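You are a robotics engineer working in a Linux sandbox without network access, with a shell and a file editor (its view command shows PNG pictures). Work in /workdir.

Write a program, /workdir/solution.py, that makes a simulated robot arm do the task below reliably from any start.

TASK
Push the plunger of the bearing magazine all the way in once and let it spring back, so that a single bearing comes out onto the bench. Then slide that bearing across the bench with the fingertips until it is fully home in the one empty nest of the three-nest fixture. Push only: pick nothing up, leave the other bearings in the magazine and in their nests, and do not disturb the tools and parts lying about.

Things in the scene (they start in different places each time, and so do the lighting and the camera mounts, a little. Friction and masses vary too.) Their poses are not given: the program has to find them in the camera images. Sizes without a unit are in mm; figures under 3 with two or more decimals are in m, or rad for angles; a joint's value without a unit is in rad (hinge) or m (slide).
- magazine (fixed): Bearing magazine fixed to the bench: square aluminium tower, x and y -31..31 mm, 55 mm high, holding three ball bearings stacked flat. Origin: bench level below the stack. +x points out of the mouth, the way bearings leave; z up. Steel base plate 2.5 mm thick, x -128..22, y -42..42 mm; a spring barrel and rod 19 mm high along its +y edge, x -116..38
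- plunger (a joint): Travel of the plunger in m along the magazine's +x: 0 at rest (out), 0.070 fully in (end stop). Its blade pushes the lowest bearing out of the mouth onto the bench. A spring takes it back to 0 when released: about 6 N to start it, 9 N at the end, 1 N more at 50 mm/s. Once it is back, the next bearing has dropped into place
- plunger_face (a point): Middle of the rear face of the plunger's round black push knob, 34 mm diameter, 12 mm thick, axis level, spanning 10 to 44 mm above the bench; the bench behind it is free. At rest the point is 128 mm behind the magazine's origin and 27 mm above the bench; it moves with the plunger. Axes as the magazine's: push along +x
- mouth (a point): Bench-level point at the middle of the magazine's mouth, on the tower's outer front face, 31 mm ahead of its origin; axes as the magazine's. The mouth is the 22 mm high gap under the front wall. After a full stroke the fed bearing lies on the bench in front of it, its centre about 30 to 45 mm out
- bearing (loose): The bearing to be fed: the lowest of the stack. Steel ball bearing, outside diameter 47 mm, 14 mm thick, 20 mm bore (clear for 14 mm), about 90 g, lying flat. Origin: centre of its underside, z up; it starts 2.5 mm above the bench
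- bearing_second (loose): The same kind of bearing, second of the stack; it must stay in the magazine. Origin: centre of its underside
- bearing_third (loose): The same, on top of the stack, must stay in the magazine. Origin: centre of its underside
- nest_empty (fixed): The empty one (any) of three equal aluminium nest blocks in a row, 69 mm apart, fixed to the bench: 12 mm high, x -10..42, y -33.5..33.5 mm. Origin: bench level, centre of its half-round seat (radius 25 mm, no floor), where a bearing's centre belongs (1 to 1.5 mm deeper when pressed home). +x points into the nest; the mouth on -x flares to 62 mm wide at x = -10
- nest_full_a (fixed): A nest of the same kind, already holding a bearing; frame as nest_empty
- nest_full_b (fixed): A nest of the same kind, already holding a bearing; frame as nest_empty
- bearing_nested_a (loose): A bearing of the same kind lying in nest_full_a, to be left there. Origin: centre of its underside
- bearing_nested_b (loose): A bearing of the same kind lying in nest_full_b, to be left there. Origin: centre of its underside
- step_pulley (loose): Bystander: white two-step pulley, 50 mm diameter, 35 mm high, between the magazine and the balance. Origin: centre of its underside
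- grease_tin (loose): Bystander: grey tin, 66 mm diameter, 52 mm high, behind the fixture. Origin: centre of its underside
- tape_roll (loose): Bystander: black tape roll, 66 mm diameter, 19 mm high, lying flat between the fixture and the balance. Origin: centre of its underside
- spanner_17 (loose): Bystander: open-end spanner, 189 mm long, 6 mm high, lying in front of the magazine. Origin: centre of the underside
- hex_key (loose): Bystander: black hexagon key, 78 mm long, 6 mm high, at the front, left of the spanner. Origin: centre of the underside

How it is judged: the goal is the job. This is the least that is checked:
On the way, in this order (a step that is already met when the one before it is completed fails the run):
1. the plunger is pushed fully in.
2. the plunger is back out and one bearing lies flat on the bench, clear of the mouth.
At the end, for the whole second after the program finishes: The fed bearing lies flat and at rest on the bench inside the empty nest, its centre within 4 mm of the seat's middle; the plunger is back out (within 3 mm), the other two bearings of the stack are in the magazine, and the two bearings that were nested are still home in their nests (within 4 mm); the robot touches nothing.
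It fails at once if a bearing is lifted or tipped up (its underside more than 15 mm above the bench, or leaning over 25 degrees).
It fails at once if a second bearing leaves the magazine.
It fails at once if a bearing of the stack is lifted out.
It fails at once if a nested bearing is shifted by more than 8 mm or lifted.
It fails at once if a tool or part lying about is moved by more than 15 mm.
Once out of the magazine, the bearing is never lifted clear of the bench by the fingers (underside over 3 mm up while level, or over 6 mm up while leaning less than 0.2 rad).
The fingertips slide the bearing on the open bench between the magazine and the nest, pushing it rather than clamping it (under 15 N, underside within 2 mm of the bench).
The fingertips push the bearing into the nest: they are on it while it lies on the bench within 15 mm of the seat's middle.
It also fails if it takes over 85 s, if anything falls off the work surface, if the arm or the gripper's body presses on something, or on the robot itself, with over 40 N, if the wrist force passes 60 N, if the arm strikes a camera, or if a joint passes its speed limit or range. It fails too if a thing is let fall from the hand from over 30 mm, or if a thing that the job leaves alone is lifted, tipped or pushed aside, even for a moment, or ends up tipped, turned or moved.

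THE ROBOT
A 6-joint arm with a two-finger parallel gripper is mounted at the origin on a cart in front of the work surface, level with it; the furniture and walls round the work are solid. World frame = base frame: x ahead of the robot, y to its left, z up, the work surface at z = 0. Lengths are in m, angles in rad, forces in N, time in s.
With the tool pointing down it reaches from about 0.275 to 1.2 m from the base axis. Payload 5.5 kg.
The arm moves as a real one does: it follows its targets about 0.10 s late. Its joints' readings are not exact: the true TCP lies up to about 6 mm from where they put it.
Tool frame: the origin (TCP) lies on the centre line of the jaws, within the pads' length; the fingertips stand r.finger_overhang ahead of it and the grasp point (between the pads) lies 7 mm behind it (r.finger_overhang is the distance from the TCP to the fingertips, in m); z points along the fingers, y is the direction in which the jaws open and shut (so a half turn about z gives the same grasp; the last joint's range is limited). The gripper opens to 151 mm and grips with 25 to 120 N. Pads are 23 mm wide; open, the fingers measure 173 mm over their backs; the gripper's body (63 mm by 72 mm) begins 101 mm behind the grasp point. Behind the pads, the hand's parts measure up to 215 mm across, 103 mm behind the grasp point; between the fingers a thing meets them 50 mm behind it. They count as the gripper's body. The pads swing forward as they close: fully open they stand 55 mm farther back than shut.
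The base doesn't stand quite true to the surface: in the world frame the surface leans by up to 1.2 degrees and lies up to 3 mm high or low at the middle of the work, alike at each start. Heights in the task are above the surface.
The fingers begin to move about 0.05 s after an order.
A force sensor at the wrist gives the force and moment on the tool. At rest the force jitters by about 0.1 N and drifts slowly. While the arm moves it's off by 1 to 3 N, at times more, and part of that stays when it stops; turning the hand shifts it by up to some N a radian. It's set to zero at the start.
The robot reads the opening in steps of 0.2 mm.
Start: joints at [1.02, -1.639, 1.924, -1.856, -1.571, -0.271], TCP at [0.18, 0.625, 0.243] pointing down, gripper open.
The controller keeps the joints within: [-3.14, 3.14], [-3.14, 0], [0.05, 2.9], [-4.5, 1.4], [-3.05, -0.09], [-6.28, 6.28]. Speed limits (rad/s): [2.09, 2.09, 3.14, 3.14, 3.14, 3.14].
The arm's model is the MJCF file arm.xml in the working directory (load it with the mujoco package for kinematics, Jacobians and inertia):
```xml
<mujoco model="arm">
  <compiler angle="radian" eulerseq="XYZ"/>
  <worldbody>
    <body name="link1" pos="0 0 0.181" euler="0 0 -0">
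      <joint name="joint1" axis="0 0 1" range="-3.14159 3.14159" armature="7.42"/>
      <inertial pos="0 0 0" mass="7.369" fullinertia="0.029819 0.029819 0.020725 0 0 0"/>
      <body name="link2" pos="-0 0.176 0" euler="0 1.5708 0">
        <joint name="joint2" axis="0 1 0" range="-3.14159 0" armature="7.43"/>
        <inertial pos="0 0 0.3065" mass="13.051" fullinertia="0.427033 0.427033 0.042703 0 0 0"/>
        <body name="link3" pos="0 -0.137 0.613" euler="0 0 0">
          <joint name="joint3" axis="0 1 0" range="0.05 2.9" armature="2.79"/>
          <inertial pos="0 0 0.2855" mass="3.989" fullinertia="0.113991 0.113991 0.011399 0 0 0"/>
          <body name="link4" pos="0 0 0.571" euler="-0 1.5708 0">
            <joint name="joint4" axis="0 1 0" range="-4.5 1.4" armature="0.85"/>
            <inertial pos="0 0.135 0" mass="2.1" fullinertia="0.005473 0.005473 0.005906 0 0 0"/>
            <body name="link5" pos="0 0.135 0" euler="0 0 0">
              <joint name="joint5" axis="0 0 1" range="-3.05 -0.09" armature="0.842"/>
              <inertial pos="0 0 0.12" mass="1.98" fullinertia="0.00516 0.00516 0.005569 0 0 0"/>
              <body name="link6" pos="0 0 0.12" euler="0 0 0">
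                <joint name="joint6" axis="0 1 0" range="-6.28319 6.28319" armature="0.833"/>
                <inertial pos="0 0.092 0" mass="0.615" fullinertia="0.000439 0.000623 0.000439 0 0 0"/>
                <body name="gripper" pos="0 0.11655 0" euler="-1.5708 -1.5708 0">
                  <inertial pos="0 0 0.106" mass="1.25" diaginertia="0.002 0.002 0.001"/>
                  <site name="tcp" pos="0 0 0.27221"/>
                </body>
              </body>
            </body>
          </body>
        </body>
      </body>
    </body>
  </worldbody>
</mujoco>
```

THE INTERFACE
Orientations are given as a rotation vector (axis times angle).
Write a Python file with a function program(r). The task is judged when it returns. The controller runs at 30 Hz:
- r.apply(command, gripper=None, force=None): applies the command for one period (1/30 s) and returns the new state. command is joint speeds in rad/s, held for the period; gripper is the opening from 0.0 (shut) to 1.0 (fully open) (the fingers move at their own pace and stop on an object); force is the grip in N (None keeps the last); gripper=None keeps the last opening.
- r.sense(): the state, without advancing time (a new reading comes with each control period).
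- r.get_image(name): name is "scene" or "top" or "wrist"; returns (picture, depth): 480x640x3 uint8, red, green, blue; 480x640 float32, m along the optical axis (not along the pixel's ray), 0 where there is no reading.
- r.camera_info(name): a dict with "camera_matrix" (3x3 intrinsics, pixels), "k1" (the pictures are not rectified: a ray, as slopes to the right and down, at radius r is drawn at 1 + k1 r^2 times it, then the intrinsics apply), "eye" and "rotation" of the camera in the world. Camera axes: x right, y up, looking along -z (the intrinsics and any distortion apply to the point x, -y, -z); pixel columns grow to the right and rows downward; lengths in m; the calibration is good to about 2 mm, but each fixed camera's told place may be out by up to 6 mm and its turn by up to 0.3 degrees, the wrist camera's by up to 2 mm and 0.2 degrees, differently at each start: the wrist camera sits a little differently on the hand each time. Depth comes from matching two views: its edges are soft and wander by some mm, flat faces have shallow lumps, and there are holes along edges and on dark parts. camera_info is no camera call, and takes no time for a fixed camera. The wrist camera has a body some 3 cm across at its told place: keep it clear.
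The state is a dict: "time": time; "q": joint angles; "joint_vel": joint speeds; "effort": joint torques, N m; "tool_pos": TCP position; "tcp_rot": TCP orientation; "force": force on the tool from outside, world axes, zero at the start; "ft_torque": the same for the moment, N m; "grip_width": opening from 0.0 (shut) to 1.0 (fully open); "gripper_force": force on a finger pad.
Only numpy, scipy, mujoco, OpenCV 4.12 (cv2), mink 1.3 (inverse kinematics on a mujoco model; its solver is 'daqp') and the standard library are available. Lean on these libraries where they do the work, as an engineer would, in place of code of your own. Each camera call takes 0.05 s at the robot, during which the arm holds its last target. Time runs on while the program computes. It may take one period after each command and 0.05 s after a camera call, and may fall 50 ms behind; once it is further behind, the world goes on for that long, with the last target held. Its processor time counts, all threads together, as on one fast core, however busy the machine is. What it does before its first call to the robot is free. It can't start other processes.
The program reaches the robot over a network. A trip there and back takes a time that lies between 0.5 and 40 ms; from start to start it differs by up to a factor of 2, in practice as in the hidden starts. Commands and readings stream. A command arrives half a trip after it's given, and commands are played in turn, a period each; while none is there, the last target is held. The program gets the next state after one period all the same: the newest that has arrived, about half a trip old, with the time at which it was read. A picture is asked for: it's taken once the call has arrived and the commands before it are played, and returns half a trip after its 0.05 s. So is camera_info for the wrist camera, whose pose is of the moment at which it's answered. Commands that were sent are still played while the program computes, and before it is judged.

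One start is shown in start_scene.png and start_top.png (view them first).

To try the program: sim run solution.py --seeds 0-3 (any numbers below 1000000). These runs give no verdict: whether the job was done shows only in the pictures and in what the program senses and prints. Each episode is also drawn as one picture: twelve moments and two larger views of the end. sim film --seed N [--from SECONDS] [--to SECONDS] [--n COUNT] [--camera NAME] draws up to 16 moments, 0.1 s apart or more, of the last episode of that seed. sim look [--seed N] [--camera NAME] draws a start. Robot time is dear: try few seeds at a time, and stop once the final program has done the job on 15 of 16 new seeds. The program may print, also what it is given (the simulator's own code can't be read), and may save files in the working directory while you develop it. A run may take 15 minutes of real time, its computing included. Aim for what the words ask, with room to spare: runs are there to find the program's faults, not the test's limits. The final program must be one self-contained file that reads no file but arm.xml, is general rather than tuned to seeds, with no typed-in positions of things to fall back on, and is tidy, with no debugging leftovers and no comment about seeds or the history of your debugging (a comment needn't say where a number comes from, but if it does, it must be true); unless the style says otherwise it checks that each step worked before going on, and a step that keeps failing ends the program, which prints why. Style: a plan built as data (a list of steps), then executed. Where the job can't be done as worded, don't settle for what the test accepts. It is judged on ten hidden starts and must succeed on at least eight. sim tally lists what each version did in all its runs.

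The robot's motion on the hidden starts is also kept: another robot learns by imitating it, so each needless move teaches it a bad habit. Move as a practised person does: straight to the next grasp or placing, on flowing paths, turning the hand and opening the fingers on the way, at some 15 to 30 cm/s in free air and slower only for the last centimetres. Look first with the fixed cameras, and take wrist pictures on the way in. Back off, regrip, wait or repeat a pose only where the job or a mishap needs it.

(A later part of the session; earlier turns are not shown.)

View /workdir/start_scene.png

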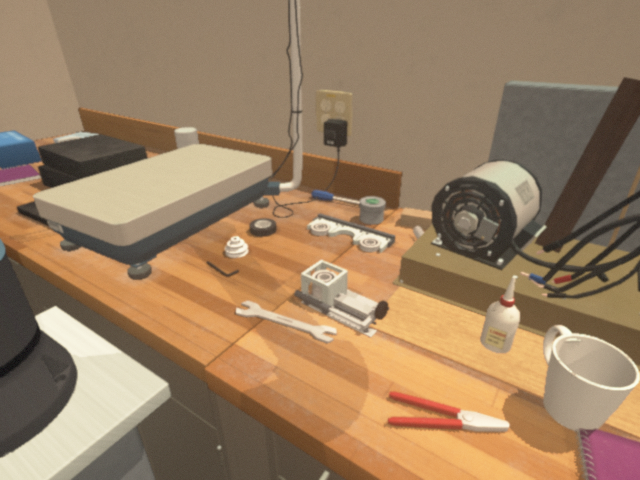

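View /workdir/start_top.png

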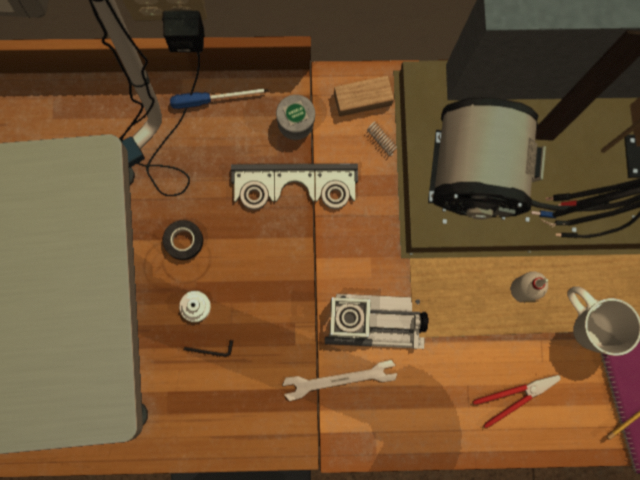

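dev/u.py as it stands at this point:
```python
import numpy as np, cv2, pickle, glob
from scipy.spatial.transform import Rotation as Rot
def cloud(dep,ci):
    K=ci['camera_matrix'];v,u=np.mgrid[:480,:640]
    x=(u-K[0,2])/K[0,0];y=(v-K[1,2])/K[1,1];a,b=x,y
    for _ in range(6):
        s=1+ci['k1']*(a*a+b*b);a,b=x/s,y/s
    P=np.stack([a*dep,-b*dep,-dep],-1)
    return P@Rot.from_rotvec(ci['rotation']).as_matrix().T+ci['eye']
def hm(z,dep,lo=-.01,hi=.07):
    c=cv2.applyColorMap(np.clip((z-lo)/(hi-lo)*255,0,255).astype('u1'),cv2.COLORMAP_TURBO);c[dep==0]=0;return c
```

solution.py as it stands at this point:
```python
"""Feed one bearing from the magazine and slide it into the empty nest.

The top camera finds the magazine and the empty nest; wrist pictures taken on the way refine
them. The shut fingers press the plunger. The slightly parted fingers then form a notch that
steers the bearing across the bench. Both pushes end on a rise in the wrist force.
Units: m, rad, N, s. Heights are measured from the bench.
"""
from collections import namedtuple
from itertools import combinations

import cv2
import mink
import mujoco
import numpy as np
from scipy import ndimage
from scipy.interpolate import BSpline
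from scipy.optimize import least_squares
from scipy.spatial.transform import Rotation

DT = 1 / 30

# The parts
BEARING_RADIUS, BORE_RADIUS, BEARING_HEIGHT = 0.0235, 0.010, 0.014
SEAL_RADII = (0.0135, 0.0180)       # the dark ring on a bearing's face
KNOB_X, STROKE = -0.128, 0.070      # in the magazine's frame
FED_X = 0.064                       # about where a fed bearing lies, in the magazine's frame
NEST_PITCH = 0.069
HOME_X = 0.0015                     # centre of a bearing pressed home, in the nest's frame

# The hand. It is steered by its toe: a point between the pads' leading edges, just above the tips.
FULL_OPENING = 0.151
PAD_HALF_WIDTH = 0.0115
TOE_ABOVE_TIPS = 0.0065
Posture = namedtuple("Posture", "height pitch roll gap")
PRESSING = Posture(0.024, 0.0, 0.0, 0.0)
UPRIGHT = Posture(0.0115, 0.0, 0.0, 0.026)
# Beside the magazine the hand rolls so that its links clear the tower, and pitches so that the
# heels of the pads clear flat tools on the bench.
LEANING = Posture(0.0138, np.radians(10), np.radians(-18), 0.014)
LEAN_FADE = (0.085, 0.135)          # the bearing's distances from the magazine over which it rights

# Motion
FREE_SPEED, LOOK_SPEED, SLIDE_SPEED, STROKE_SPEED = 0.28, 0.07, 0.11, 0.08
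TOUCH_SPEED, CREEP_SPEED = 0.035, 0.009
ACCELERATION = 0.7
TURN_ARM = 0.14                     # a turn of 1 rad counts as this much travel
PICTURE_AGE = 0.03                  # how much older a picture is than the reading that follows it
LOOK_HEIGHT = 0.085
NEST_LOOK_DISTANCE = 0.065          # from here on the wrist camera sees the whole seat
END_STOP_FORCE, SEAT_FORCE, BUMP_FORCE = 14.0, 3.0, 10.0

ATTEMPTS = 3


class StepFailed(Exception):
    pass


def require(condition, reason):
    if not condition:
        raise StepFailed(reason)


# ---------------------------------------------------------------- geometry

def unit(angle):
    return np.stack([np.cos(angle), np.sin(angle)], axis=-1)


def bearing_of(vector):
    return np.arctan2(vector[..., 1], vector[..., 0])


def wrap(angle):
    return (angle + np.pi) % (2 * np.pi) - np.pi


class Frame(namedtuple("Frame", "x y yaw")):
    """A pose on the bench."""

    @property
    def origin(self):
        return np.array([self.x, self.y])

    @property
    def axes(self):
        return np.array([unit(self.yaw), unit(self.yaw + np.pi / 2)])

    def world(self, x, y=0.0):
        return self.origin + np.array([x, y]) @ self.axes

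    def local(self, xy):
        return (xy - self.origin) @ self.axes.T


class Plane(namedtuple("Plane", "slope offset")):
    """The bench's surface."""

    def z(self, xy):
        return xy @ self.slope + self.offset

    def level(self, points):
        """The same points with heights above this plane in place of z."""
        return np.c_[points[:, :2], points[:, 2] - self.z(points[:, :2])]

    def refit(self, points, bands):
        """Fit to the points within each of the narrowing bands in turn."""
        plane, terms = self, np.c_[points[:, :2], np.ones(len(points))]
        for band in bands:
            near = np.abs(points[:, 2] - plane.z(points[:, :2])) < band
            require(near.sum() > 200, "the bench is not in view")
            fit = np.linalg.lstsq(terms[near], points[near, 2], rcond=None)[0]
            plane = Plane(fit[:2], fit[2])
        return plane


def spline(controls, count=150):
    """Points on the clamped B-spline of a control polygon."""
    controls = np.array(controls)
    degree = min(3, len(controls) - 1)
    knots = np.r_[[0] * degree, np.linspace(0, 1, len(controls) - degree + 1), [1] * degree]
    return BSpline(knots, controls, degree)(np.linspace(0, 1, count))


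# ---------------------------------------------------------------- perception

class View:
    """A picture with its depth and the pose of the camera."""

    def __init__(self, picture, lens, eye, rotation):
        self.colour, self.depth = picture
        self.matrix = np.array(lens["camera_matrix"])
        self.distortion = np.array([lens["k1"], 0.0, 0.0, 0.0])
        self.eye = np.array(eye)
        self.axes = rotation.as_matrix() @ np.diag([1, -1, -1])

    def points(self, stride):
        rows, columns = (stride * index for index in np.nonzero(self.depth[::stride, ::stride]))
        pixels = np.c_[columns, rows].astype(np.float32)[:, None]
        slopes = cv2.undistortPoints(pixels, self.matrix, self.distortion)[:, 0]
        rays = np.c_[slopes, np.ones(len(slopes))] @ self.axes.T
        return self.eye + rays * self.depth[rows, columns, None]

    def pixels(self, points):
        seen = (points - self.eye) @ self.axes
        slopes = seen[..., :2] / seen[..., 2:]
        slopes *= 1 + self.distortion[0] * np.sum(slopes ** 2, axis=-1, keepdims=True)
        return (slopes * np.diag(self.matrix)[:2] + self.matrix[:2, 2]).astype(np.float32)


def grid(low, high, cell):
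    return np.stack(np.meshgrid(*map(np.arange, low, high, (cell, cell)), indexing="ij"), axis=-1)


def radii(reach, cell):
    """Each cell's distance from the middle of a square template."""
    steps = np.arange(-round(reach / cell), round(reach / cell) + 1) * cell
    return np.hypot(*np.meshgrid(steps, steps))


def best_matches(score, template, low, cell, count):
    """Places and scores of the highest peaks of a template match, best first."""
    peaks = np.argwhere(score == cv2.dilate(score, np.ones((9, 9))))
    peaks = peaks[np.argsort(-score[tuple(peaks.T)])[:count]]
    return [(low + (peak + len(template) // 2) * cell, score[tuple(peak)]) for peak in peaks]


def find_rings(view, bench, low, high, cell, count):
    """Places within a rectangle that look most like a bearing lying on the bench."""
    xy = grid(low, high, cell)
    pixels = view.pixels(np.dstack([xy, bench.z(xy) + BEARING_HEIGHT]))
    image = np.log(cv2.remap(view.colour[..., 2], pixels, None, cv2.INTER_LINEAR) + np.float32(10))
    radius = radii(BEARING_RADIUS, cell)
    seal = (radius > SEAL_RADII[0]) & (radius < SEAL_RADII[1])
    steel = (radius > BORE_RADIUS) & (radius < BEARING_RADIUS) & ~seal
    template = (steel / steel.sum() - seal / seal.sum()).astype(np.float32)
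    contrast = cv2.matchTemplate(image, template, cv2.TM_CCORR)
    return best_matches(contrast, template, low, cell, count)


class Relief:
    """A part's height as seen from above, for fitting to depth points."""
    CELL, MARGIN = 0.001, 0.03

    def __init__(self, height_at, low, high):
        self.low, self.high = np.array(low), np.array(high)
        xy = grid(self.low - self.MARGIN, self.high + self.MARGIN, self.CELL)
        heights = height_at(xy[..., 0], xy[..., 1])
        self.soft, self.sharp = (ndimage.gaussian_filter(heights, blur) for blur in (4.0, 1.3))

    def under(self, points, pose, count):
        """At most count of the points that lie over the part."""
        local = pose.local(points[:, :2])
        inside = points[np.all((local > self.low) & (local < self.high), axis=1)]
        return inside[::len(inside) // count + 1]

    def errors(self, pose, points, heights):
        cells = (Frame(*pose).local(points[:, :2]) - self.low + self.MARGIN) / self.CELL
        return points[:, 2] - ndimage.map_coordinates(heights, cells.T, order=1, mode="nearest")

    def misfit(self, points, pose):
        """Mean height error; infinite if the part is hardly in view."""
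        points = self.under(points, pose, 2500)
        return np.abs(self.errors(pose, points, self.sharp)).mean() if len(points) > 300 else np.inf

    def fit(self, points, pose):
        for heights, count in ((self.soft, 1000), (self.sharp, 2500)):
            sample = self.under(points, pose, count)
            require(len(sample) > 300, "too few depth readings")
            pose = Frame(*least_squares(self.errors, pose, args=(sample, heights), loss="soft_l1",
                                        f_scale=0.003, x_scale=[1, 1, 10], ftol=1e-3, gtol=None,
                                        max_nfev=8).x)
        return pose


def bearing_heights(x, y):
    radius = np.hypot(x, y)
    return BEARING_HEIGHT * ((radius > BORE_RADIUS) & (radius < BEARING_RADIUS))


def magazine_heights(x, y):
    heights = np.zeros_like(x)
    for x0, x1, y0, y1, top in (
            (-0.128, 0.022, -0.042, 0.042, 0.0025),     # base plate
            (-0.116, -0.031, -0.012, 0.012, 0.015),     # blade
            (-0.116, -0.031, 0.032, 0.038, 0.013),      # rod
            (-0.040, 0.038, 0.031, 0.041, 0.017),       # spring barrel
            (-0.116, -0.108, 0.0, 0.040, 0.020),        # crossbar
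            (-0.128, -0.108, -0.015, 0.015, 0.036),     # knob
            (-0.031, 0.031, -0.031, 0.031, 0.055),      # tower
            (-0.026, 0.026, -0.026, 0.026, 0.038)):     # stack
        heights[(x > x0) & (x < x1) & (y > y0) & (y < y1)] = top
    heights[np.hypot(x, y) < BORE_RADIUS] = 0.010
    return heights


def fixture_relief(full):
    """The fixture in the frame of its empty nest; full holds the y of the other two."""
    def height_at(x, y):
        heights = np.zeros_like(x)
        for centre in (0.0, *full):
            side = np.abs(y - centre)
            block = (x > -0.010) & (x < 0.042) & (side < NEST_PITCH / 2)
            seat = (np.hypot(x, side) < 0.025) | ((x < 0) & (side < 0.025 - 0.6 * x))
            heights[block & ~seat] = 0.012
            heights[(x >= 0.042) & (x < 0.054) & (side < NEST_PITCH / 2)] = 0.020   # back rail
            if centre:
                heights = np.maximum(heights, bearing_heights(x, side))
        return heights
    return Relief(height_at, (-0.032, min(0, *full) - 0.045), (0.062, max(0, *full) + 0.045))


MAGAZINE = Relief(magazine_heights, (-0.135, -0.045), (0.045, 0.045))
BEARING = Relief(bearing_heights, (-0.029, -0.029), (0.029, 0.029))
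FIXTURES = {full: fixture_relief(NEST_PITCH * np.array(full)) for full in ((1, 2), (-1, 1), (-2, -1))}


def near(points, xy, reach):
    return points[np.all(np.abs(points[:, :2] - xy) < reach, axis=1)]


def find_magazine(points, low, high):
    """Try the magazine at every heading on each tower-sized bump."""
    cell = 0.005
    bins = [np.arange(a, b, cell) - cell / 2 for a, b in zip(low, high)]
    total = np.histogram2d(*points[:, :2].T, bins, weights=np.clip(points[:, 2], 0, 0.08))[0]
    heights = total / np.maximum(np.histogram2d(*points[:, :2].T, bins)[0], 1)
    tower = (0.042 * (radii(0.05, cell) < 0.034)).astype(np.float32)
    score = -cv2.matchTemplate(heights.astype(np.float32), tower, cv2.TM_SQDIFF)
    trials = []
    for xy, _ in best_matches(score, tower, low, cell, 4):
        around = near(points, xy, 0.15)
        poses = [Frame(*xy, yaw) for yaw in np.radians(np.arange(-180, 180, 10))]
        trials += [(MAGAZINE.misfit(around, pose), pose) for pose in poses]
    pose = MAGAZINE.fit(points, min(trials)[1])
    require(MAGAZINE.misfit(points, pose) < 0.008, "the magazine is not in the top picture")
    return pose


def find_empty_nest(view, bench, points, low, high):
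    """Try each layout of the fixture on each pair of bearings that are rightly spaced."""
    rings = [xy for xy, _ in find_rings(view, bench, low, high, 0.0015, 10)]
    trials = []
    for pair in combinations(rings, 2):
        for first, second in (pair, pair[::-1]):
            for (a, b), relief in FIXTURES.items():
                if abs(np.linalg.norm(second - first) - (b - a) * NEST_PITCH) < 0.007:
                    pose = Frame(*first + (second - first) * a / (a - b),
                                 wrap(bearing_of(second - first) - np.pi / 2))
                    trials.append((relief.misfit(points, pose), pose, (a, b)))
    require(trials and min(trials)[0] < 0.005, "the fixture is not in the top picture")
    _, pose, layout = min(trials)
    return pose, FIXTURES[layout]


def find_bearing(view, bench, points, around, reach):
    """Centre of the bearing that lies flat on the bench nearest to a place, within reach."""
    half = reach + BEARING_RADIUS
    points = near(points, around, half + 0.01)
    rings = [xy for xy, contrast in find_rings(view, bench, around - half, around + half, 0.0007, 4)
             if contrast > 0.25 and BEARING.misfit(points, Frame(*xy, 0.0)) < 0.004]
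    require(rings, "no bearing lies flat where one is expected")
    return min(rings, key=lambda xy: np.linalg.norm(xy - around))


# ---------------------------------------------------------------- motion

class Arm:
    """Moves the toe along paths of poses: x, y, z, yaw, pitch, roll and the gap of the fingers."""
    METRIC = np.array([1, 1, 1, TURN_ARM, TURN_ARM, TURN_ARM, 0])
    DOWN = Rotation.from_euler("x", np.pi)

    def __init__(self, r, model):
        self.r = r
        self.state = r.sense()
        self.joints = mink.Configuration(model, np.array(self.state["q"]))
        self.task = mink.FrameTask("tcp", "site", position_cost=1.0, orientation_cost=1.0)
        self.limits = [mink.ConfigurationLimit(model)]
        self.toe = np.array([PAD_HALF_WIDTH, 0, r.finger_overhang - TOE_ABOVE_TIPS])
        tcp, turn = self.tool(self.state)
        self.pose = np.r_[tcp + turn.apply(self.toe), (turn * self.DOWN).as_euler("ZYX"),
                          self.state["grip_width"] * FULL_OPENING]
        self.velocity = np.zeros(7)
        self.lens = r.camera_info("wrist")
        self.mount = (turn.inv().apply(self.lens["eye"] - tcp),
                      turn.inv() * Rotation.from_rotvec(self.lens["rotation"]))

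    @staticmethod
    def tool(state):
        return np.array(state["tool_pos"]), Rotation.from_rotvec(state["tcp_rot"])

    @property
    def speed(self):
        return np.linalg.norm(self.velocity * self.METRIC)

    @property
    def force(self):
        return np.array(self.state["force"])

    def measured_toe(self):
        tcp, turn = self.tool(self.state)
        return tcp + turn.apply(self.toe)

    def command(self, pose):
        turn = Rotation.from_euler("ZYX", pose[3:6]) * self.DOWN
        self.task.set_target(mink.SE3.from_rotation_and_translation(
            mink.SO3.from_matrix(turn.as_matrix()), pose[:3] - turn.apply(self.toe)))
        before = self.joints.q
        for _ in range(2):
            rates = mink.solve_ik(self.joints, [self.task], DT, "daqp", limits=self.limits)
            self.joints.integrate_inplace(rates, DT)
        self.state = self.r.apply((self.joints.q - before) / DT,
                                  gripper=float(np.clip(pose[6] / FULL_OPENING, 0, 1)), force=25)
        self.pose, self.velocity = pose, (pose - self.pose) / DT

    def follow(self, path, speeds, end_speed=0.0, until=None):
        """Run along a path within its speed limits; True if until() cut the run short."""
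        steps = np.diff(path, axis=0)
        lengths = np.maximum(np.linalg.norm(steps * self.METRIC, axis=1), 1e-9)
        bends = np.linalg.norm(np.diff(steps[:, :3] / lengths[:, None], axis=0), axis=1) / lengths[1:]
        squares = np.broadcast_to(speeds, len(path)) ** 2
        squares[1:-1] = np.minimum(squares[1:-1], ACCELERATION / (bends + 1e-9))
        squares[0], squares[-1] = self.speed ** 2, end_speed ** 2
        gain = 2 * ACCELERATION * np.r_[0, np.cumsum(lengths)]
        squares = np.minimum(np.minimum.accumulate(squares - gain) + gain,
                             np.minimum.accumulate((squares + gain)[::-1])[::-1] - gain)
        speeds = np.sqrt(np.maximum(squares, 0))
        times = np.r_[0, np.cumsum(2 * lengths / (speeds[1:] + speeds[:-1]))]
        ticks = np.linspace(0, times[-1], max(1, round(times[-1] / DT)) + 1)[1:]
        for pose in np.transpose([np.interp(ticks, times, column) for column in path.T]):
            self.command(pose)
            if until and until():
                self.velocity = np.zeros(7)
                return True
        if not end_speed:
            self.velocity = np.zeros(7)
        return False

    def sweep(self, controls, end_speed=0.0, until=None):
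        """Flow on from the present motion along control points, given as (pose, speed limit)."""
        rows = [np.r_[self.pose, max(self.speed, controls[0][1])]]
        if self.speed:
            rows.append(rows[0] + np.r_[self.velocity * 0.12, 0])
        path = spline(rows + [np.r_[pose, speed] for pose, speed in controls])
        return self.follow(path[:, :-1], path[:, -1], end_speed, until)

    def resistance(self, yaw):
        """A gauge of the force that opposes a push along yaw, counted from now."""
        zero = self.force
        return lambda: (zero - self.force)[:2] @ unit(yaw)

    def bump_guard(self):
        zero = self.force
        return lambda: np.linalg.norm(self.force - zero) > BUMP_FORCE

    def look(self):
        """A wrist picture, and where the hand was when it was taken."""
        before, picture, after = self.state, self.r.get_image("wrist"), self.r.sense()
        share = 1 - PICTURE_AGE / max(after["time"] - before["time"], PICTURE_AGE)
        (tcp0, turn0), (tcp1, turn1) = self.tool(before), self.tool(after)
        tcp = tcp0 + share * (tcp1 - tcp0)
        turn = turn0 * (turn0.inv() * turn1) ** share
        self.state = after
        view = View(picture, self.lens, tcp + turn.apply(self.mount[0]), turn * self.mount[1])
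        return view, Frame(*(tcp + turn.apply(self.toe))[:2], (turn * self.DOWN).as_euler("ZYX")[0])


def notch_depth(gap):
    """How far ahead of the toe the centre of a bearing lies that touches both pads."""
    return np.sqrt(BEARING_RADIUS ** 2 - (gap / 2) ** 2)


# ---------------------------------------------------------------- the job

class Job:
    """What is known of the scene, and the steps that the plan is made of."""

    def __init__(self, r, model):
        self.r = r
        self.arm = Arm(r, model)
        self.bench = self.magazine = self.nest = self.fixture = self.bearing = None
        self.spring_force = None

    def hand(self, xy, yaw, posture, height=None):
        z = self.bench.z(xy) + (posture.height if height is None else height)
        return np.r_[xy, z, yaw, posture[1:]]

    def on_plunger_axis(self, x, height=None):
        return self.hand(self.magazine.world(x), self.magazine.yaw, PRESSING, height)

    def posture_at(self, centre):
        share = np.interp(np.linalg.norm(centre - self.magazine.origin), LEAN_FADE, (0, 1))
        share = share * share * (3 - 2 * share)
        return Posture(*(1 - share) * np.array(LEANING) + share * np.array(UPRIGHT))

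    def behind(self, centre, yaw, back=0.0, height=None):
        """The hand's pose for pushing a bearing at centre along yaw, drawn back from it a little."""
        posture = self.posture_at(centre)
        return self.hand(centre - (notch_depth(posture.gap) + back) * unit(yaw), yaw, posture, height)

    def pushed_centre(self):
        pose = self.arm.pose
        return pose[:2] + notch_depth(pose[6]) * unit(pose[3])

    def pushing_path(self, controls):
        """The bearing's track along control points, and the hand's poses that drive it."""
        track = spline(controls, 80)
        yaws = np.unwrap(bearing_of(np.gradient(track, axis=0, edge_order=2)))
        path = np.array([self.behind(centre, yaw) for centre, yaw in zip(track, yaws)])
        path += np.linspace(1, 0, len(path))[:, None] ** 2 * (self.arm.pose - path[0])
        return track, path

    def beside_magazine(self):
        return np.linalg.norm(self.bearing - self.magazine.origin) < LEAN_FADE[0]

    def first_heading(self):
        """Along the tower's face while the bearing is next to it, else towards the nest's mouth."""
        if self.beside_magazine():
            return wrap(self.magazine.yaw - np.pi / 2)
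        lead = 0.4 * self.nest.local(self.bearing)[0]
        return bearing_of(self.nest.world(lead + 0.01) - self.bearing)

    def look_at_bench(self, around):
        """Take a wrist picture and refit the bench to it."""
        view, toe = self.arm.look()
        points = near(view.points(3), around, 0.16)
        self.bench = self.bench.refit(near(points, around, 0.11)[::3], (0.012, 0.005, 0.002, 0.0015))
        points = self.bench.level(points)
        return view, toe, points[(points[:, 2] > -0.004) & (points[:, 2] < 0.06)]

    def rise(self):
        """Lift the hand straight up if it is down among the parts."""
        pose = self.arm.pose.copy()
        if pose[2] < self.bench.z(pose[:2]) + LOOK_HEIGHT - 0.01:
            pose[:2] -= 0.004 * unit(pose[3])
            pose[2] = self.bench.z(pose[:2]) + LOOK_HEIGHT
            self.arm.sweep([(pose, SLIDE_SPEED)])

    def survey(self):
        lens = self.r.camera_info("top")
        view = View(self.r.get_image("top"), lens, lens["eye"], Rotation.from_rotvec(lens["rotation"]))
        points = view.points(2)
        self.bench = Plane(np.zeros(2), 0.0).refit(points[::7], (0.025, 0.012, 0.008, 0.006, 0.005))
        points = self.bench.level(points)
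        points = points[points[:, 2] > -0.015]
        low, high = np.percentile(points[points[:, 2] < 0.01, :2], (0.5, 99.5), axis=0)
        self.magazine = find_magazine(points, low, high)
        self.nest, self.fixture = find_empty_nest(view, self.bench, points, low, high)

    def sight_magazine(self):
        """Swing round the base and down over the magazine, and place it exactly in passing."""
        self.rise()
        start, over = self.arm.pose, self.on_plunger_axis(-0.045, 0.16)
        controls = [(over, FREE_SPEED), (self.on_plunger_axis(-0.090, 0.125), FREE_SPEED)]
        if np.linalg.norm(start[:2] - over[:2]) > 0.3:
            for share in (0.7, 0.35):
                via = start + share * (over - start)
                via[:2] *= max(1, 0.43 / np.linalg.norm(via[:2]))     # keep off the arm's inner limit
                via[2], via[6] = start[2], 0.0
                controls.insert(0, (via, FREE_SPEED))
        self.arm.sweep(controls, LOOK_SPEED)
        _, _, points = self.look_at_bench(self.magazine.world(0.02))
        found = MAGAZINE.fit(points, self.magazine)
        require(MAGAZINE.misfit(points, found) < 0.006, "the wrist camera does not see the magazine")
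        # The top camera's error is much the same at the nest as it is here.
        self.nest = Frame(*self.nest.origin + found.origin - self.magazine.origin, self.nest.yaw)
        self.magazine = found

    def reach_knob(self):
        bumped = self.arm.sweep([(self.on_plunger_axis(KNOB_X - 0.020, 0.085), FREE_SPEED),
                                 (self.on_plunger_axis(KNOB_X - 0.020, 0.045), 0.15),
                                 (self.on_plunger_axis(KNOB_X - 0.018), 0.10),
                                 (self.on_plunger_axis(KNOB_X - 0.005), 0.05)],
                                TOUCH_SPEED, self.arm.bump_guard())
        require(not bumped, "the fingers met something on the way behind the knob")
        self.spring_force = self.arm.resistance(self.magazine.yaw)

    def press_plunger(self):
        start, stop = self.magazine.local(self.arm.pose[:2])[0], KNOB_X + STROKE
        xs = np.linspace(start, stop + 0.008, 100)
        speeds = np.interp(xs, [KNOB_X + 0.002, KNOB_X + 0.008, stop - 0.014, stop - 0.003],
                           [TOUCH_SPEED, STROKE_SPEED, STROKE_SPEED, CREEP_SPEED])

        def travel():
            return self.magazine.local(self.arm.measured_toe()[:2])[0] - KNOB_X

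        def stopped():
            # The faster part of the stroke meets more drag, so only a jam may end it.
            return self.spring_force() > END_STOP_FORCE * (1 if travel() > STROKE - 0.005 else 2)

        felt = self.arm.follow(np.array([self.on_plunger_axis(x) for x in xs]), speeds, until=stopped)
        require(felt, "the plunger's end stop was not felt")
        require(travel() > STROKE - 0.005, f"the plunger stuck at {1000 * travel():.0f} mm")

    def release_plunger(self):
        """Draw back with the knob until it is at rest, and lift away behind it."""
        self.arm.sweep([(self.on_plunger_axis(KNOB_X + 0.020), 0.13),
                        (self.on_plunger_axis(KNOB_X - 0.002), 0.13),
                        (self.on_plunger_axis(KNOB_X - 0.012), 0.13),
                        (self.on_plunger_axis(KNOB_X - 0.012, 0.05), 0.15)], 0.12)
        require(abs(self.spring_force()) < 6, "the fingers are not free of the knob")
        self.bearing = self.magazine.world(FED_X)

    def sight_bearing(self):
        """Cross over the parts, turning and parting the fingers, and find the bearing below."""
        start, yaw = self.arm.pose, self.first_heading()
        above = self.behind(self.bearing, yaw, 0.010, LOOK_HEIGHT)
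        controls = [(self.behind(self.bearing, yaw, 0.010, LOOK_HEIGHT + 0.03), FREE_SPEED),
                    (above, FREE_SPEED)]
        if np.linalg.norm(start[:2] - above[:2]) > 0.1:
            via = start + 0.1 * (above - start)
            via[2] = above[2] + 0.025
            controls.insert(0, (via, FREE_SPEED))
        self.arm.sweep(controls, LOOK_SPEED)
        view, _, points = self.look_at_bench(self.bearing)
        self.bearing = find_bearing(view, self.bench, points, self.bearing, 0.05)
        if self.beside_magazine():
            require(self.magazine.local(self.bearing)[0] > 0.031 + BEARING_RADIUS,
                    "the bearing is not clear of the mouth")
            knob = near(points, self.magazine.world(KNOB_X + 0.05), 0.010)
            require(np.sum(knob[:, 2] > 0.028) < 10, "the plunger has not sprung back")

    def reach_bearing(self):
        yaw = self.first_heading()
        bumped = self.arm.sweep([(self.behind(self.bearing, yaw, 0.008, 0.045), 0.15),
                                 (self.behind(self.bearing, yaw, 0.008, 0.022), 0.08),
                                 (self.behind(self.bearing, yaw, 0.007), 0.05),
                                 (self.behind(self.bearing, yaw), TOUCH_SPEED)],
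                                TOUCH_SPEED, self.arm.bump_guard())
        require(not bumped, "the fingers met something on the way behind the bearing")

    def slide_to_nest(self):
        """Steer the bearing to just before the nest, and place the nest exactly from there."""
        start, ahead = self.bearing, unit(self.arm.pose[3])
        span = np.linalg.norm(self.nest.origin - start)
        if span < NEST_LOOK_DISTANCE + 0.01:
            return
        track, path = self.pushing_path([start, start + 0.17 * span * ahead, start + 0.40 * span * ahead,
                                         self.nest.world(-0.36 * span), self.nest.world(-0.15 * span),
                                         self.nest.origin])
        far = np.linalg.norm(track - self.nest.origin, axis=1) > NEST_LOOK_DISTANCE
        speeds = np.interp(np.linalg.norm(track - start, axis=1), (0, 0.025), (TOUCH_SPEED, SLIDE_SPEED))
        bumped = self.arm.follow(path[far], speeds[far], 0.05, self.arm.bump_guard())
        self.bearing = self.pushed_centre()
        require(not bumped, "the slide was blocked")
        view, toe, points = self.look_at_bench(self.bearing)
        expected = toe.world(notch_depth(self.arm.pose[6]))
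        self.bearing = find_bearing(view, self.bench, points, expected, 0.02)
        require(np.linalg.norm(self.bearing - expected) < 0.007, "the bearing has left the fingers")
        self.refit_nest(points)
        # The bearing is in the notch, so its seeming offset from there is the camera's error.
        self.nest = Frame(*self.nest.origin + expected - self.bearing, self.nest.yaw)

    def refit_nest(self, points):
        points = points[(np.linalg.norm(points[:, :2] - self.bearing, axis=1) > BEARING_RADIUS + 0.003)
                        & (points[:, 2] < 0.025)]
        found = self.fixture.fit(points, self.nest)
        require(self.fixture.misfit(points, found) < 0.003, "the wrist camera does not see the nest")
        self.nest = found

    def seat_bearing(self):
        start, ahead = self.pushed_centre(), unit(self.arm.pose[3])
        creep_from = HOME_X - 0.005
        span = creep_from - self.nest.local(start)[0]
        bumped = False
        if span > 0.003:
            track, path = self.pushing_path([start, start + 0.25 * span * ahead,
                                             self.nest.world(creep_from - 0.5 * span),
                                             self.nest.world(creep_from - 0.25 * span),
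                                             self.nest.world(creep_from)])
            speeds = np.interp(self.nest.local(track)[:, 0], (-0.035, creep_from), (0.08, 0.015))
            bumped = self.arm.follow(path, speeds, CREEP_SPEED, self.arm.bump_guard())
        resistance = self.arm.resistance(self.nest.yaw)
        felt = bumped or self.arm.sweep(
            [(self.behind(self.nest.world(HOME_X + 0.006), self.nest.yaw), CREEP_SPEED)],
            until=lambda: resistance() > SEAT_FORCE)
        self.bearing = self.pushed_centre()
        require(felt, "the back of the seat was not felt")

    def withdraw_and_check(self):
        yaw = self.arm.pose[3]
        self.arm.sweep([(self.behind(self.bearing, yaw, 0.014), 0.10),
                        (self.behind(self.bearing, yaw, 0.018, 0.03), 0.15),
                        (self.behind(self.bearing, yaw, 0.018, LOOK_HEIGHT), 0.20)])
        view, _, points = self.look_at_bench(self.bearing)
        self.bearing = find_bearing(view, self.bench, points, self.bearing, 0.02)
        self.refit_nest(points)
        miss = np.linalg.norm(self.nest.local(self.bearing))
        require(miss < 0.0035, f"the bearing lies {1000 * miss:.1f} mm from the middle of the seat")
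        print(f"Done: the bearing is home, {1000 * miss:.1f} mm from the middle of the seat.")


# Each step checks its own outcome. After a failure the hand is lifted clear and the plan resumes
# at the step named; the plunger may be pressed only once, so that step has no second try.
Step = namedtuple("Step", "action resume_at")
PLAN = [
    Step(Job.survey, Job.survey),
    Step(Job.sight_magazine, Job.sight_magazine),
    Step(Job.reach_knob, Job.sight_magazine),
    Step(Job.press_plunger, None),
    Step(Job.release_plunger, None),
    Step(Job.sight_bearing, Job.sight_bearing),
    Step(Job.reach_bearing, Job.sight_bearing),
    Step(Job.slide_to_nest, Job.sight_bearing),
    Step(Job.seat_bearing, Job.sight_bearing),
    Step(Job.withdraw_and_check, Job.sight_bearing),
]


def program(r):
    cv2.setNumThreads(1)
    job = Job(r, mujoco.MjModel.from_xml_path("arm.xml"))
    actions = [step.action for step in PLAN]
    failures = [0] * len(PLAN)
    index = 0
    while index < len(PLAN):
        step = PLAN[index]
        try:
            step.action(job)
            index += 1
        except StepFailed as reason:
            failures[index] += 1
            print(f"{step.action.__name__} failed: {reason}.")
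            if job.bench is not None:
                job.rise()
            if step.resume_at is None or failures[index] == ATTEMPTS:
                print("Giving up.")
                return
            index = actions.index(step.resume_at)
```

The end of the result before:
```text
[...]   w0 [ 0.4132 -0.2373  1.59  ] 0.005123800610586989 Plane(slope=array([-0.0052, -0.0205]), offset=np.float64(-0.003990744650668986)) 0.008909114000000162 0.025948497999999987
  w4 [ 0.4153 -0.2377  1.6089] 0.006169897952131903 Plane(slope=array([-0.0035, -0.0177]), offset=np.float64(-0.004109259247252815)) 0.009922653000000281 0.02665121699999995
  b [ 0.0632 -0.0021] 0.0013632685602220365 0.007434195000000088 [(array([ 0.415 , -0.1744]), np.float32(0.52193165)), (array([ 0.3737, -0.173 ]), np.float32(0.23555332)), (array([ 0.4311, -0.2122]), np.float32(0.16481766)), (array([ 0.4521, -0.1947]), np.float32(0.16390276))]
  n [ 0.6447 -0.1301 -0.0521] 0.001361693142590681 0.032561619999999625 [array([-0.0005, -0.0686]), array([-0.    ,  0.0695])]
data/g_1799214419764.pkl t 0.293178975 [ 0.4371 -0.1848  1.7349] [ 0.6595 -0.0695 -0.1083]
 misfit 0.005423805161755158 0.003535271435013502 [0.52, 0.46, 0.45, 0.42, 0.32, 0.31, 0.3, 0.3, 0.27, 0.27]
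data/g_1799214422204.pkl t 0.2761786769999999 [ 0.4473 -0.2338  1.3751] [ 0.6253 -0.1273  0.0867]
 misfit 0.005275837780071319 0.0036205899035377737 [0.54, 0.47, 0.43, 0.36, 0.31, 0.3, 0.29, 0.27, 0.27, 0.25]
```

```bash
cd /workdir; cat > dev/a.py <<'E'
import sys; sys.path.insert(0,'.')
from u import *
import solution as S
from scipy.stats import binned_statistic_2d as B
def V(e): return S.View(e[0],e[1],e[1]['eye'],Rot.from_rotvec(e[1]['rotation']))
d=pickle.load(open(sorted(glob.glob('data/e_*'))[0],'rb'))
pl=S.Plane(np.array([-0.0058,-0.0232]),-.004577);m=S.Frame(0.4224,-0.2353,1.4004)
P=np.vstack([pl.level(V(d[k]).points(1)) for k in ('w0','w1')]);P=P[P[:,2]<.06];L=m.local(P[:,:2])*1000
xs=np.arange(-135,46,3);ys=np.arange(-46,47,2)
H=B(L[:,0],L[:,1],P[:,2]*1000,'median',[xs,ys])[0]
print('    ',' '.join('%3d'%y for y in (ys[1:]+ys[:-1])/2))
for x,row in zip((xs[1:]+xs[:-1])/2,H): print('%4d'%x,' '.join('  .' if np.isnan(z) else '%3d'%round(z) for z in row))
E
python dev/a.py
```

```text
     -45 -43 -41 -39 -37 -35 -33 -31 -29 -27 -25 -23 -21 -19 -17 -15 -13 -11  -9  -7  -5  -3  -1   1   3   5   7   9  11  13  15  17  19  21  23  25  27  29  31  33  35  37  39  41  43  45
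-133   4   5   4   3   4   4   4   4   4   4   5   5   4   4   5   8  11  12  15  12  12  17   .   .  18  13  13  14  14   9   9   8   4  -1  -2  -2  -2  -2  -2  -3  -2  -2  -2  -2  -2  -2
-130   4   4   4   4   4   4   4   4   4   4   4   4   4   5   7  16  19  24  25  24  27  26  29  26  27  26  24  26  24  21  16  11   8   1  -1  -2  -2  -2  -2  -2  -2  -2  -2  -2  -3  -2
-127   4   4   4   4   4   4   4   4   4   4   5   5   4   5  18  26  30  33  33  36  37  37  37  35  35  35  31  29  29  26  23   .   7   0   0   0   1   0  -1  -1   0   0  -1  -2  -2  -3
-124   4   3   4   3   4   4   4   4   4   5   5   4   4   8  26  33  37  38  39  41  41  41  42  41  40  39   .  37  35  33  28  13   7   0   0   0   0   1   0   0   0   0   0  -1  -2  -2
-121   4   4   4   4   4   4   4   4   4   4   4   4   4  10  31  35  37  39  40  41  41  42  42  42  41   .  39  38  36  34  24   9   1   0   1   1   1   0   0   1   1   1   1   0  -1  -1
-118   4   4   4   3   4   4   4   4   4   4   4   5   5   7  27  35  37  38  40  41  41  42  42  41  41  40  39  37  35  30  12   8   7   7   4   8   8   5  10   6   6   6   6   5   7   3
-115   4   4   4   4   4   4   4   4   3   4   4   4   5   7  22  20  32  30  30  33  35  36  36  36  35  34  32  30  25  17  16  16  17  16  15  17  15  16  16  16  16  16  15  12   7   0
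-112   4   4   4   4   4   4   4   4   4   3   4   4   4   6   7  12  23  28  30  31  33  33  33  32  31  29  28  26  20  18  18  18  18  18  17  18  18  18  17  17  18  17  18  14   3  -1
-109   4   4   4   4   4   4   4   4   4   4   4   4   5   6   7   9  18  27  29  31  33  33  33  32  31  29  27  22  17  16  17  18  18  16  15  13  11  10  14  13  17  15  12   5  -1  -2
-106   4   4   4   4   4   4   4   4   4   4   4   4   4   6   7   6   9  15  17  19  18  18  18  18  17  16  14  12   8   7   8   5   3   1   1   0   1   1   1   5  13  11   7   1  -2  -2
-103   4   3   3   3   3   2   2   2   2   1   1   1   3   6   7   6   7  14  14  14  14  14  14  14  14  14  14  11   7   7   6   3   1   0   1   1   1   1   1   7  13  12   5   0  -1  -2
-100   0   1   1   1   1   1   1   1   1   1   1   1   2   5   7   6   5  13  14  13  14  14  14  13  14  14  13  12   8   7   7   3   1   2   1   1   1   1   1   7  13  10   5   0  -2  -2
 -97  -1   1   1   1   1   1   1   1   1   1   1   1   3   7   7   7   5  13  13  14  14  14  14  14  13  13  14  12   8   7   7   3   1   1   1   1   1   1   1   9  14  12   4   0  -2  -2
 -94  -1   0   1   1   1   1   1   1   2   1   1   1   2   6   7   7   6  13  14  14  14  14  14  14  14  14  14  13   8   7   6   3   1   1   1   1   0   1   1   9  13  10   4   0  -2  -2
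 -91  -1   1   1   1   1   1   1   1   1   1   1   1   3   6   7   7   7  13  14  14  13  14  14  14  14  14  14  13   9   7   7   5   1   1   1   1   1   0   1  12  13  11   6   1  -2  -2
 -88  -1   1   1   1   1   1   1   1   1   1   1   1   3   6   7   7   7  13  14  14  14  14  15  14  14  15  14  13   9   7   7   4   1   1   1   1   1   0   1  12  13  11   5   1  -1  -1
 -85  -1   1   1   1   1   1   1   1   1   1   1   1   2   6   7   7   6  13  14  14  14  14  14  14  14  14  14  12  10   7   7   4   1   1   1   1   1   1   2  12  14  11   7   2  -1  -2
 -82  -1   1   1   1   1   1   1   1   1   1   1   1   2   6   7   7   7  13  14  14  14  14  14  14  14  14  14  13   8   7   6   4   2   1   1   1   1   1   1  10  13  12   7   3   0  -2
 -79  -1   0   1   1   1   1   2   2   1   1   1   1   2   5   7   7   6  13  15  15  14  14  14  14  14  14  14  13   8   7   7   3   1   1   1   1   1   1   1   8  13  12   9   4  -1  -2
 -76  -1   0   1   1   1   1   1   1   1   1   1   1   1   5   7   7   6  13  14  14  14  14  14  14  14  14  14  13  10   7   7   4   1   1   1   1   1   1   1   8  14  12   7   2  -1  -2
 -73  -1   1   1   1   1   1   1   1   1   1   1   2   2   5   7   7   7  13  14  14  14  14  15  14  14  14  14  13   9   7   7   4   2   1   1   1   1   1   1   7  13  12   8   3  -1  -2
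 -70  -1   1   1   1   1   1   1   1   1   1   1   1   2   5   7   7   6  13  14  14  14  14  14  14  14  14  14  13   8   7   6   4   1   1   1   1   1   1   1   7  13  13   9   2  -1  -2
 -67  -1   1   1   1   1   1   1   1   1   1   1   1   2   5   7   7   7  13  14  14  14  14  14  14  14  14  14  13   8   7   6   3   1   1   1   1   1   1   1   8  13  13   9   1   0  -2
 -64  -1   1   1   1   1   1   1   1   1   1   1   1   2   6   7   7   6  13  14  14  14  14  14  14  14  14  14  13   8   7   6   4   1   2   1   1   1   1   1   6  13  12   8   3  -1  -1
 -61   0   1   1   2   1   1   1   1   1   1   1   1   2   5   7   7   6  13  14  14  14  14  14  14  14  14  14  11   8   7   7   5   2   1   1   1   1   1   1   7  14  13   8   2  -1  -2
 -58   0   1   2   2   2   1   1   1   1   1   1   1   2   5   7   7   6  14  14  14  14  14  14  14  14  14  14  12   8   8   7   4   1   1   1   1   1   1   1   5  13  13   8   3  -1  -2
 -55   0   1   2   1   1   1   1   2   2   1   1   1   2   6   7   7   6  13  14  14  14  14  14  14  14  14  14  12   8   7   7   4   1   1   1   1   1   1   1   1  12  13  10   3  -2  -2
 -52   0   1   2   1   1   1   2   2   2   1   1   1   2   6   7   7   6  13  14  14  14  14  14  14  14  14  14  12   8   7   7   4   2   1   1   1   1   1   1   1  12  13   8   2  -1  -2
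 -49   0   1   1   1   1   1   2   2   1   1   2   2   2   6   8   7   6  12  14  14  14  14  14  15  15  15  14  13   8   7   7   4   2   1   1   1   1   1   1   2  12  13   8   2  -1  -1
 -46  -1   0   1   1   2   2   2   2   2   2   1   2   2   6   7   7   6  13  14  14  14  15  14  14  15  15  14  13   8   7   7   4   2   1   1   1   1   1   1   1  12  13   9   4   0  -1
 -43  -1   1   1   1   2   1   2   2   1   2   1   2   2   6   8   8   7  13  14  14  14  14  15  15  15  15  14  14   8   8   7   5   2   2   1   2   1   1   1   1  13  13   9   4  -1  -1
 -40  -1   1   2   2   2   2   1   1   2   1   2   2   2   5   8   7   7  11  15  15  15  15  15  15  15  15  15  14   9   8   8   5   3   1   1   2   1   2   2   6  14  15  13   8   4   0
 -37  -1   1   2   2   1   2   1   2   2   1   2   1   2   3   7   6   6   8  14  15  14  15  15  14  15  14  15  14  10   6   7   5   2   1   1   2   1   3  14  17  17  18  17  13   8   1
 -34   0   1   2   2   2   2   2   2   2   1   2   1   1   2   2   2   2   9  14  14  14  14  14  13  14  15  15  14  10   3   2   1   1   1   1   1   1   7  15  17  18  17  16  13   7   1
 -31   0   0   1   2   2   2   2   6  19  20  10  21  16   8  20  20  30  21  30  36  38  34  35  34  27  29  35  36  32  31  26  25  30  27  31  27  31  19  17  18  18  18  17  15   9   2
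 -28   0   0   2   1   2   2   8  45  53  53  54  53  53  53  54  54  54  54  54  54  54  54  54  54  54  54  54  54  54  54  53  54  54  54  54  53  54  52  42  30  24  19  17  15   9   3
 -25  -1   0   1   2   2   2   7  50  54  54  53  48  50  49  48  50  50  52  53  53  53  53  53  52  53  53  52  51  49  50  44  47  47  40  50  53  54  52  45  36  30  23  18  15   8   3
 -22  -1   0   2   2   2   2   4  42  54  53  35   5   3  10  18  35  33  38  41  42  43  44  44  44  43  43  40  38  35  31  26  27  31  30  36  53  54  51  43  39  27  19  17  14   9   4
 -19   0   1   1   2   2   2   4  41  54  53  27   2  12  21  25  29  39  43  43  44  43  43  43  43  43  43  43  42  40  29  18  12   9  11  26  49  54  50  43  35  28  21  17  15  10   4
 -16   0   0   1   2   2   2   4  43  54  53  16   5   5   6  28  43  44  44  43  43  43  43  43  42  43  43  43  43  44  43  37  11   2   2   4  42  52  50  40  38  28  20  17  15   9   3
 -13   0   0   1   2   1   2   3  36  53  53  15   3   2  30  43  44  43  43  42  42  42  42  42  43  42  42  42  42  43  44  43  43  32   7   3  47  34  48  47  35  29  21  18  14  10   4
 -10  -1   0   1   2   2   2   5  34  54  51  14   2  26  43  44  43  42  42  43  43  42  42  41  41  42  43  43  42  42  43  44  43  42  37  21  46  27  12  46  36  29  25  17  15  11   4
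  -7   0   0   1   2   2   2   7  36  54  48  12  15  43  44  43  42  42  43  43  32  10   2   1   2   3  29  25  43  42  42  43  44  43  38  28  49  21  11  41  35  25  22  17  15  10   1
  -4   0   1   2   2   2   2   5  37  54  47  25  39  44  43  42  42  43  43  29  13   2   2   2   2   2   2  19  36  43  42  43  44  43  41  32  52  53  10  45  33  23  19  17  13   7   2
  -1   1   1   2   2   2   2   4  36  54  44  25  43  44  43  42  43  43  42  31   9   2   1   2   2   2   2   3  35  43  43  43  43  43  41  35  53  29  51  44  31  24  19  17  13   6   1
   1   0   1   2   2   2   2   4  34  54  39  24  44  44  43  43  43  43  41  25  12   4   2   1   2   2   2  13  42  44  42  43  44  43  42  36  52  31  48  43  35  28  20  16  13   7   2
   4   0   2   2   2   3   3   6  48  54  47  21  43  44  44  42  42  43  43  34   .  18   9   7   3   5   9  35  44  43  42  43  44  44  41  33  50  33  32  47  39  25  20  18  14   8   2
   7   0   1   3   4   5   4   6  50  54  46  10  34  44  44  43  42  43  43  42  38  31  31  16  28  33  40  44  43  43  42  43  44  43  38  24  48  25  50   .  38  28  20  17  14   7   1
  10   0   2   4   5   5   6  10  50  55  45  11   7  39  44  44  44  42  43  43  43  43  43  40  43  43  43  43  42  43  43  43  44  42  31  17  44  33  49  41   .  31  21  17  14   5   0
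  13   0   1   3   5   4   4  10  48  54  42  10   3   8  37  44  44  44  43  43  43  43  44  43  43  43  41  42  42  42  44  43  41  35  13   6  43  23  51  43  33  22  18  16  13   6   1
  16   0   1   2   2   2   3   8  52  55  46   7   2   2   7  34  44  45  44  44  43  43  43  43  43  43  43  42  43  44  43  42  26   6   2   3  37  53  47  40  29  23  18  16  13  10   2
  19   0   1   2   2   2   2  12  51  55  50   6   2   2   2   3  19  38  44  44  44  44  44  44  44  44  44  44  43  36  25   6   3   2   3  24  49  53  45  36  27  20  18  16  13   9   1
  22   0   0   0   1   1   1   7  50  55  42  22  16  13  10   7   6   9  28  37  40  42  42  43  42  39  35  27  26  13  10   7  17  14  26  42  55  54  48  38  28  21  18  17  13   8   2
  25   0   0   0   0   0   0   6  50  54  52  52  48  50  50  46  50  50  46  39  45  44  46  43  41  48  52  51  51  49  51  52  54  53  54  55  55  52  42  38  31  22  19  17  12   7   2
  28   0   0   0  -1  -1   0   9  46  55  55  55  54  55  55  55  55  55  54  54  52  52  54  54  54  54  55  54  54  54  54  54  53  54  54  54  54  53  46  38  29  22  18  16  12   7   3
  31   0  -1   0   0   0   0   4  31  34  27  41  25  28  26   9   5   4   2   0   0   0   1   3   4   8   7  15   8  12   6   4   2   1   3   2   9  12   7  16  18  19  18  17  13   7   1
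  34   0   0   0  -1   0   0  -1   0  -1   0   0   0   0   0  -1   0  -1   0   0   0   0   0   0   0   0   0   0  -1   0   0   0  -1   0   0   0   0  -1   0  13  17  18  18  18  14   9   3
  37   1   0   0   0  -1  -1  -1  -1  -1   0  -1   0   0   0   0   0  -1  -1   0   0   0   0   0   0   0   0  -1   0   0   0   0   0   0   0   0   0   0   0   4   8  12   8   7   6   5   2
  40   0   0   0   0   0   0   0   0  -1   0  -1   0   0   0   0  -1   0  -1   0   0   0   0   0   0   0   0   0  -1   0   1   0   0  -1   0   0   0   0   0   0  -1   0  -1  -1  -1   0  -2
  43   0   0   0   0   0   0   0   0   0   0   0   1   0   0   0  -1  -1  -1   0  -1  -1   0   0  -1   0  -1   0   0  -1  -1  -1  -1  -1  -1  -1  -2  -2  -2  -2  -1 -12  -8 -10   . -36   .
```

```bash
cd /workdir; python - <<'E'
s=open('solution.py').read()
a=s.index("            (-0.116, -0.031, -0.012, 0.012, 0.015)"); b=s.index("def fixture_relief")
s=s[:a]+'''            (-0.116, -0.035, -0.019, 0.019, 0.008),     # guide rails
            (-0.116, -0.031, -0.012, 0.012, 0.015),     # blade
            (-0.116, -0.031, 0.033, 0.040, 0.014),      # rod
            (-0.040, 0.038, 0.031, 0.043, 0.018),       # spring barrel
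            (-0.116, -0.108, 0.0, 0.042, 0.019),        # crossbar
            (-0.116, -0.107, -0.012, 0.012, 0.032),     # neck
            (-0.128, -0.116, -0.016, 0.016, 0.040),     # knob
            (-0.031, 0.031, -0.031, 0.031, 0.055),      # tower
            (-0.025, 0.025, -0.025, 0.025, 0.010)):     # its well
        heights[(x > x0) & (x < x1) & (y > y0) & (y < y1)] = top
    heights[bearing_heights(x, y) > 0] = 0.0445         # top of the stack
    return heights


'''+s[b:]
s=s.replace('''            knob = near(points, self.magazine.world(KNOB_X + 0.05), 0.010)
            require(np.sum(knob[:, 2] > 0.028) < 10, "the plunger has not sprung back")
''','''            x, y = self.magazine.local(points[points[:, 2] > 0.036, :2]).T
            knob = x[(x > KNOB_X - 0.01) & (x < KNOB_X + 0.05) & (np.abs(y) < 0.015)]
            require(len(knob) and np.median(knob) < KNOB_X + 0.013, "the plunger has not sprung back")
''')
s=s.replace("low, high, 0.0015, 10)","low, high, 0.0015, 20)")
open('solution.py','w').write(s)
E
OMP_NUM_THREADS=1 python dev/off.py | cut -c1-120
cat > dev/tail.py <<'E'

import pickle,time as _t
_program=program
class _P:
    def __init__(s,r): s.r=r; s.finger_overhang=r.finger_overhang; s.log=[]; s.pics=[]; s.k=0; s.sense=r.sense; s.camera_info=r.camera_info
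    def apply(s,c,**k):
        st=s.r.apply(c,**k); s.log.append(np.r_[st['time'],s.k,st['tool_pos'],st['tcp_rot'],st['force'],st['grip_width'],c]); return st
    def get_image(s,n): return s.r.get_image(n)
def program(r):
    p=_P(r); J=[]; marks=[]
    ol=Arm.look
    def look(a):
        b=a.state; v,t=ol(a); p.pics.append((dict(v.__dict__),tuple(t),b,a.state)); return v,t
    Arm.look=look
    ofb=globals()['find_bearing']
    def wrapf(i,f):
        def g(job):
            J[:]=[job]; p.k=i; n=len(p.log); F0=job.arm.force
            try: f(job)
            finally:
                F=np.array([l[8:11] for l in p.log[n:]]) if len(p.log)>n else F0[None]
                marks.append((f.__name__,tuple(job.bench),tuple(job.magazine),tuple(job.nest),job.bearing))
                x=''
                if f.__name__=='press_plunger': x='travel %.1f F %s'%(1000*(job.magazine.local(job.arm.measured_toe()[:2])[0]-KNOB_X),job.arm.force.round(1))
                if f.__name__=='sight_bearing': x='b_mag %s b_nest %s dyaw %.0f'%((1000*job.magazine.local(job.bearing)).round(1),(1000*job.nest.local(job.bearing)).round(),np.degrees(job.magazine.yaw-np.pi/2-job.nest.yaw))
                if f.__name__=='slide_to_nest': x='notch err %s nest shift %s'%((1000*(job.bearing-Frame(*p.pics[-1][1]).world(notch_depth(job.arm.pose[6])))).round(1),(1000*(np.array(job.nest)-marks[-2][3])).round(1))
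                if f.__name__ in('seat_bearing','withdraw_and_check'): x='b_nest %s'%(1000*job.nest.local(job.bearing)).round(1)
                if x or np.linalg.norm(F,axis=1).max()>5: print('%-18s t=%.1f Fmax %.1f'%(f.__name__,r.sense()['time'],np.linalg.norm(F,axis=1).max()),x)
        g.__name__=f.__name__; return g
    W={s.action:wrapf(i,s.action) for i,s in enumerate(PLAN)}
    PLAN[:]=[Step(W[s.action],W.get(s.resume_at)) for s in PLAN]
    class R2(_P): pass
    og=p.get_image; top=[]
    def gi(n):
        im=og(n)
        if n=='top': top.append((im,r.camera_info(n)))
        return im
    p.get_image=gi
    try:
        _program(p)
        if 'extra' in globals(): extra(J[0],r)
    finally: pickle.dump(dict(log=np.array(p.log),pics=p.pics,marks=marks,top=top[0]),open('data/r_%d.pkl'%(_t.time()*1000),'wb'))
E
cat solution.py dev/tail.py > dev/run.py; sim run dev/run.py --seeds 2
```

```text
data/e_1799214613747.pkl t 0.328738654 [ 0.4324 -0.2299  1.4117] [ 0.6627 -0.2065  0.1326]
 misfit 0.005254150610742903 0.0035690153263206958 [0.48, 0.43, 0.42, 0.38, 0.35, 0.32, 0.3, 0.27, 0.26, 0.25]
  w0 [ 0.423  -0.2352  1.4042] 0.004540622879483222 Plane(slope=array([-0.0067, -0.0236]), offset=np.float64(-0.00419018
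  w4 [ 0.4235 -0.2339  1.4083] 0.006592967630032023 Plane(slope=array([-0.0028, -0.0209]), offset=np.float64(-0.00522115
  b [ 0.0627 -0.0009] 0.0015150118968541987 0.008949899000000094 [(array([ 0.4345, -0.1721]), np.float32(0.6549345)), (a
  n [ 0.6552 -0.2133  0.1244] 0.0011652891487286398 0.03654131199999999 [array([0.0005, 0.1383]), array([0.0003, 0.0692]
data/e_1799214617905.pkl t 0.3010646650000002 [ 0.4201 -0.2386  1.5799] [ 0.6458 -0.1318 -0.0549]
 misfit 0.005266248650355613 0.003973943037865952 [0.57, 0.46, 0.45, 0.4, 0.31, 0.3, 0.27, 0.26, 0.25, 0.24]
  w0 [ 0.4133 -0.2372  1.596 ] 0.003912526257390259 Plane(slope=array([-0.0052, -0.0211]), offset=np.float64(-0.00408750
  w4 [ 0.4155 -0.2371  1.6079] 0.00630834299086847 Plane(slope=array([-0.0034, -0.0174]), offset=np.float64(-0.004127158
  b [ 0.0632 -0.0014] 0.0012459194827996129 0.006917023999999827 [(array([ 0.4145, -0.1739]), np.float32(0.5249026)), (a
  n [ 0.6447 -0.1301 -0.0521] 0.001361693142590681 0.022912607000000085 [array([-0.0005, -0.0686]), array([-0.    ,  0.0
data/g_1799214419764.pkl t 0.3055062780000002 [ 0.4369 -0.1842  1.7402] [ 0.6595 -0.0695 -0.1083]
 misfit 0.005317736083655568 0.003535271435013502 [0.52, 0.46, 0.45, 0.42, 0.32, 0.31, 0.3, 0.3, 0.27, 0.27]
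data/g_1799214422204.pkl t 0.2912617550000003 [ 0.4474 -0.2335  1.3775] [ 0.6253 -0.1273  0.0867]
 misfit 0.005384567043467036 0.0036205899035377737 [0.54, 0.47, 0.43, 0.36, 0.31, 0.3, 0.29, 0.27, 0.27, 0.25]
seed 2: ran (12.17 s, 0.24 s of it while the program computed)
  peaks (forces smoothed over 0.04 s; joint_speed as a share of its limit): {'wrist_N': 18.18, 'joint_speed': 0.71}
  printed:
    press_plunger      t=7.3 Fmax 18.2 travel 72.3 F [ -6.6 -15.6   6.8]
    release_plunger    t=8.3 Fmax 19.2 
    sight_bearing      t=9.7 Fmax 4.5 b_mag [66.4 -1.7] b_nest [-210.   70.] dyaw -17
    sight_bearing failed: the plunger has not sprung back.
    sight_bearing      t=10.3 Fmax 2.3 b_mag [65.7 -1.8] b_nest [-210.   70.] dyaw -17
    sight_bearing failed: the plunger has not sprung back.
    sight_bearing      t=10.9 Fmax 1.6 b_mag [65.7 -1.8] b_nest [-210.   70.] dyaw -17
    sight_bearing failed: the plunger has not sprung back.
    Giving up.
seed 2 drawn, picture: /workdir/pics/film_5_2.png
1 run
```

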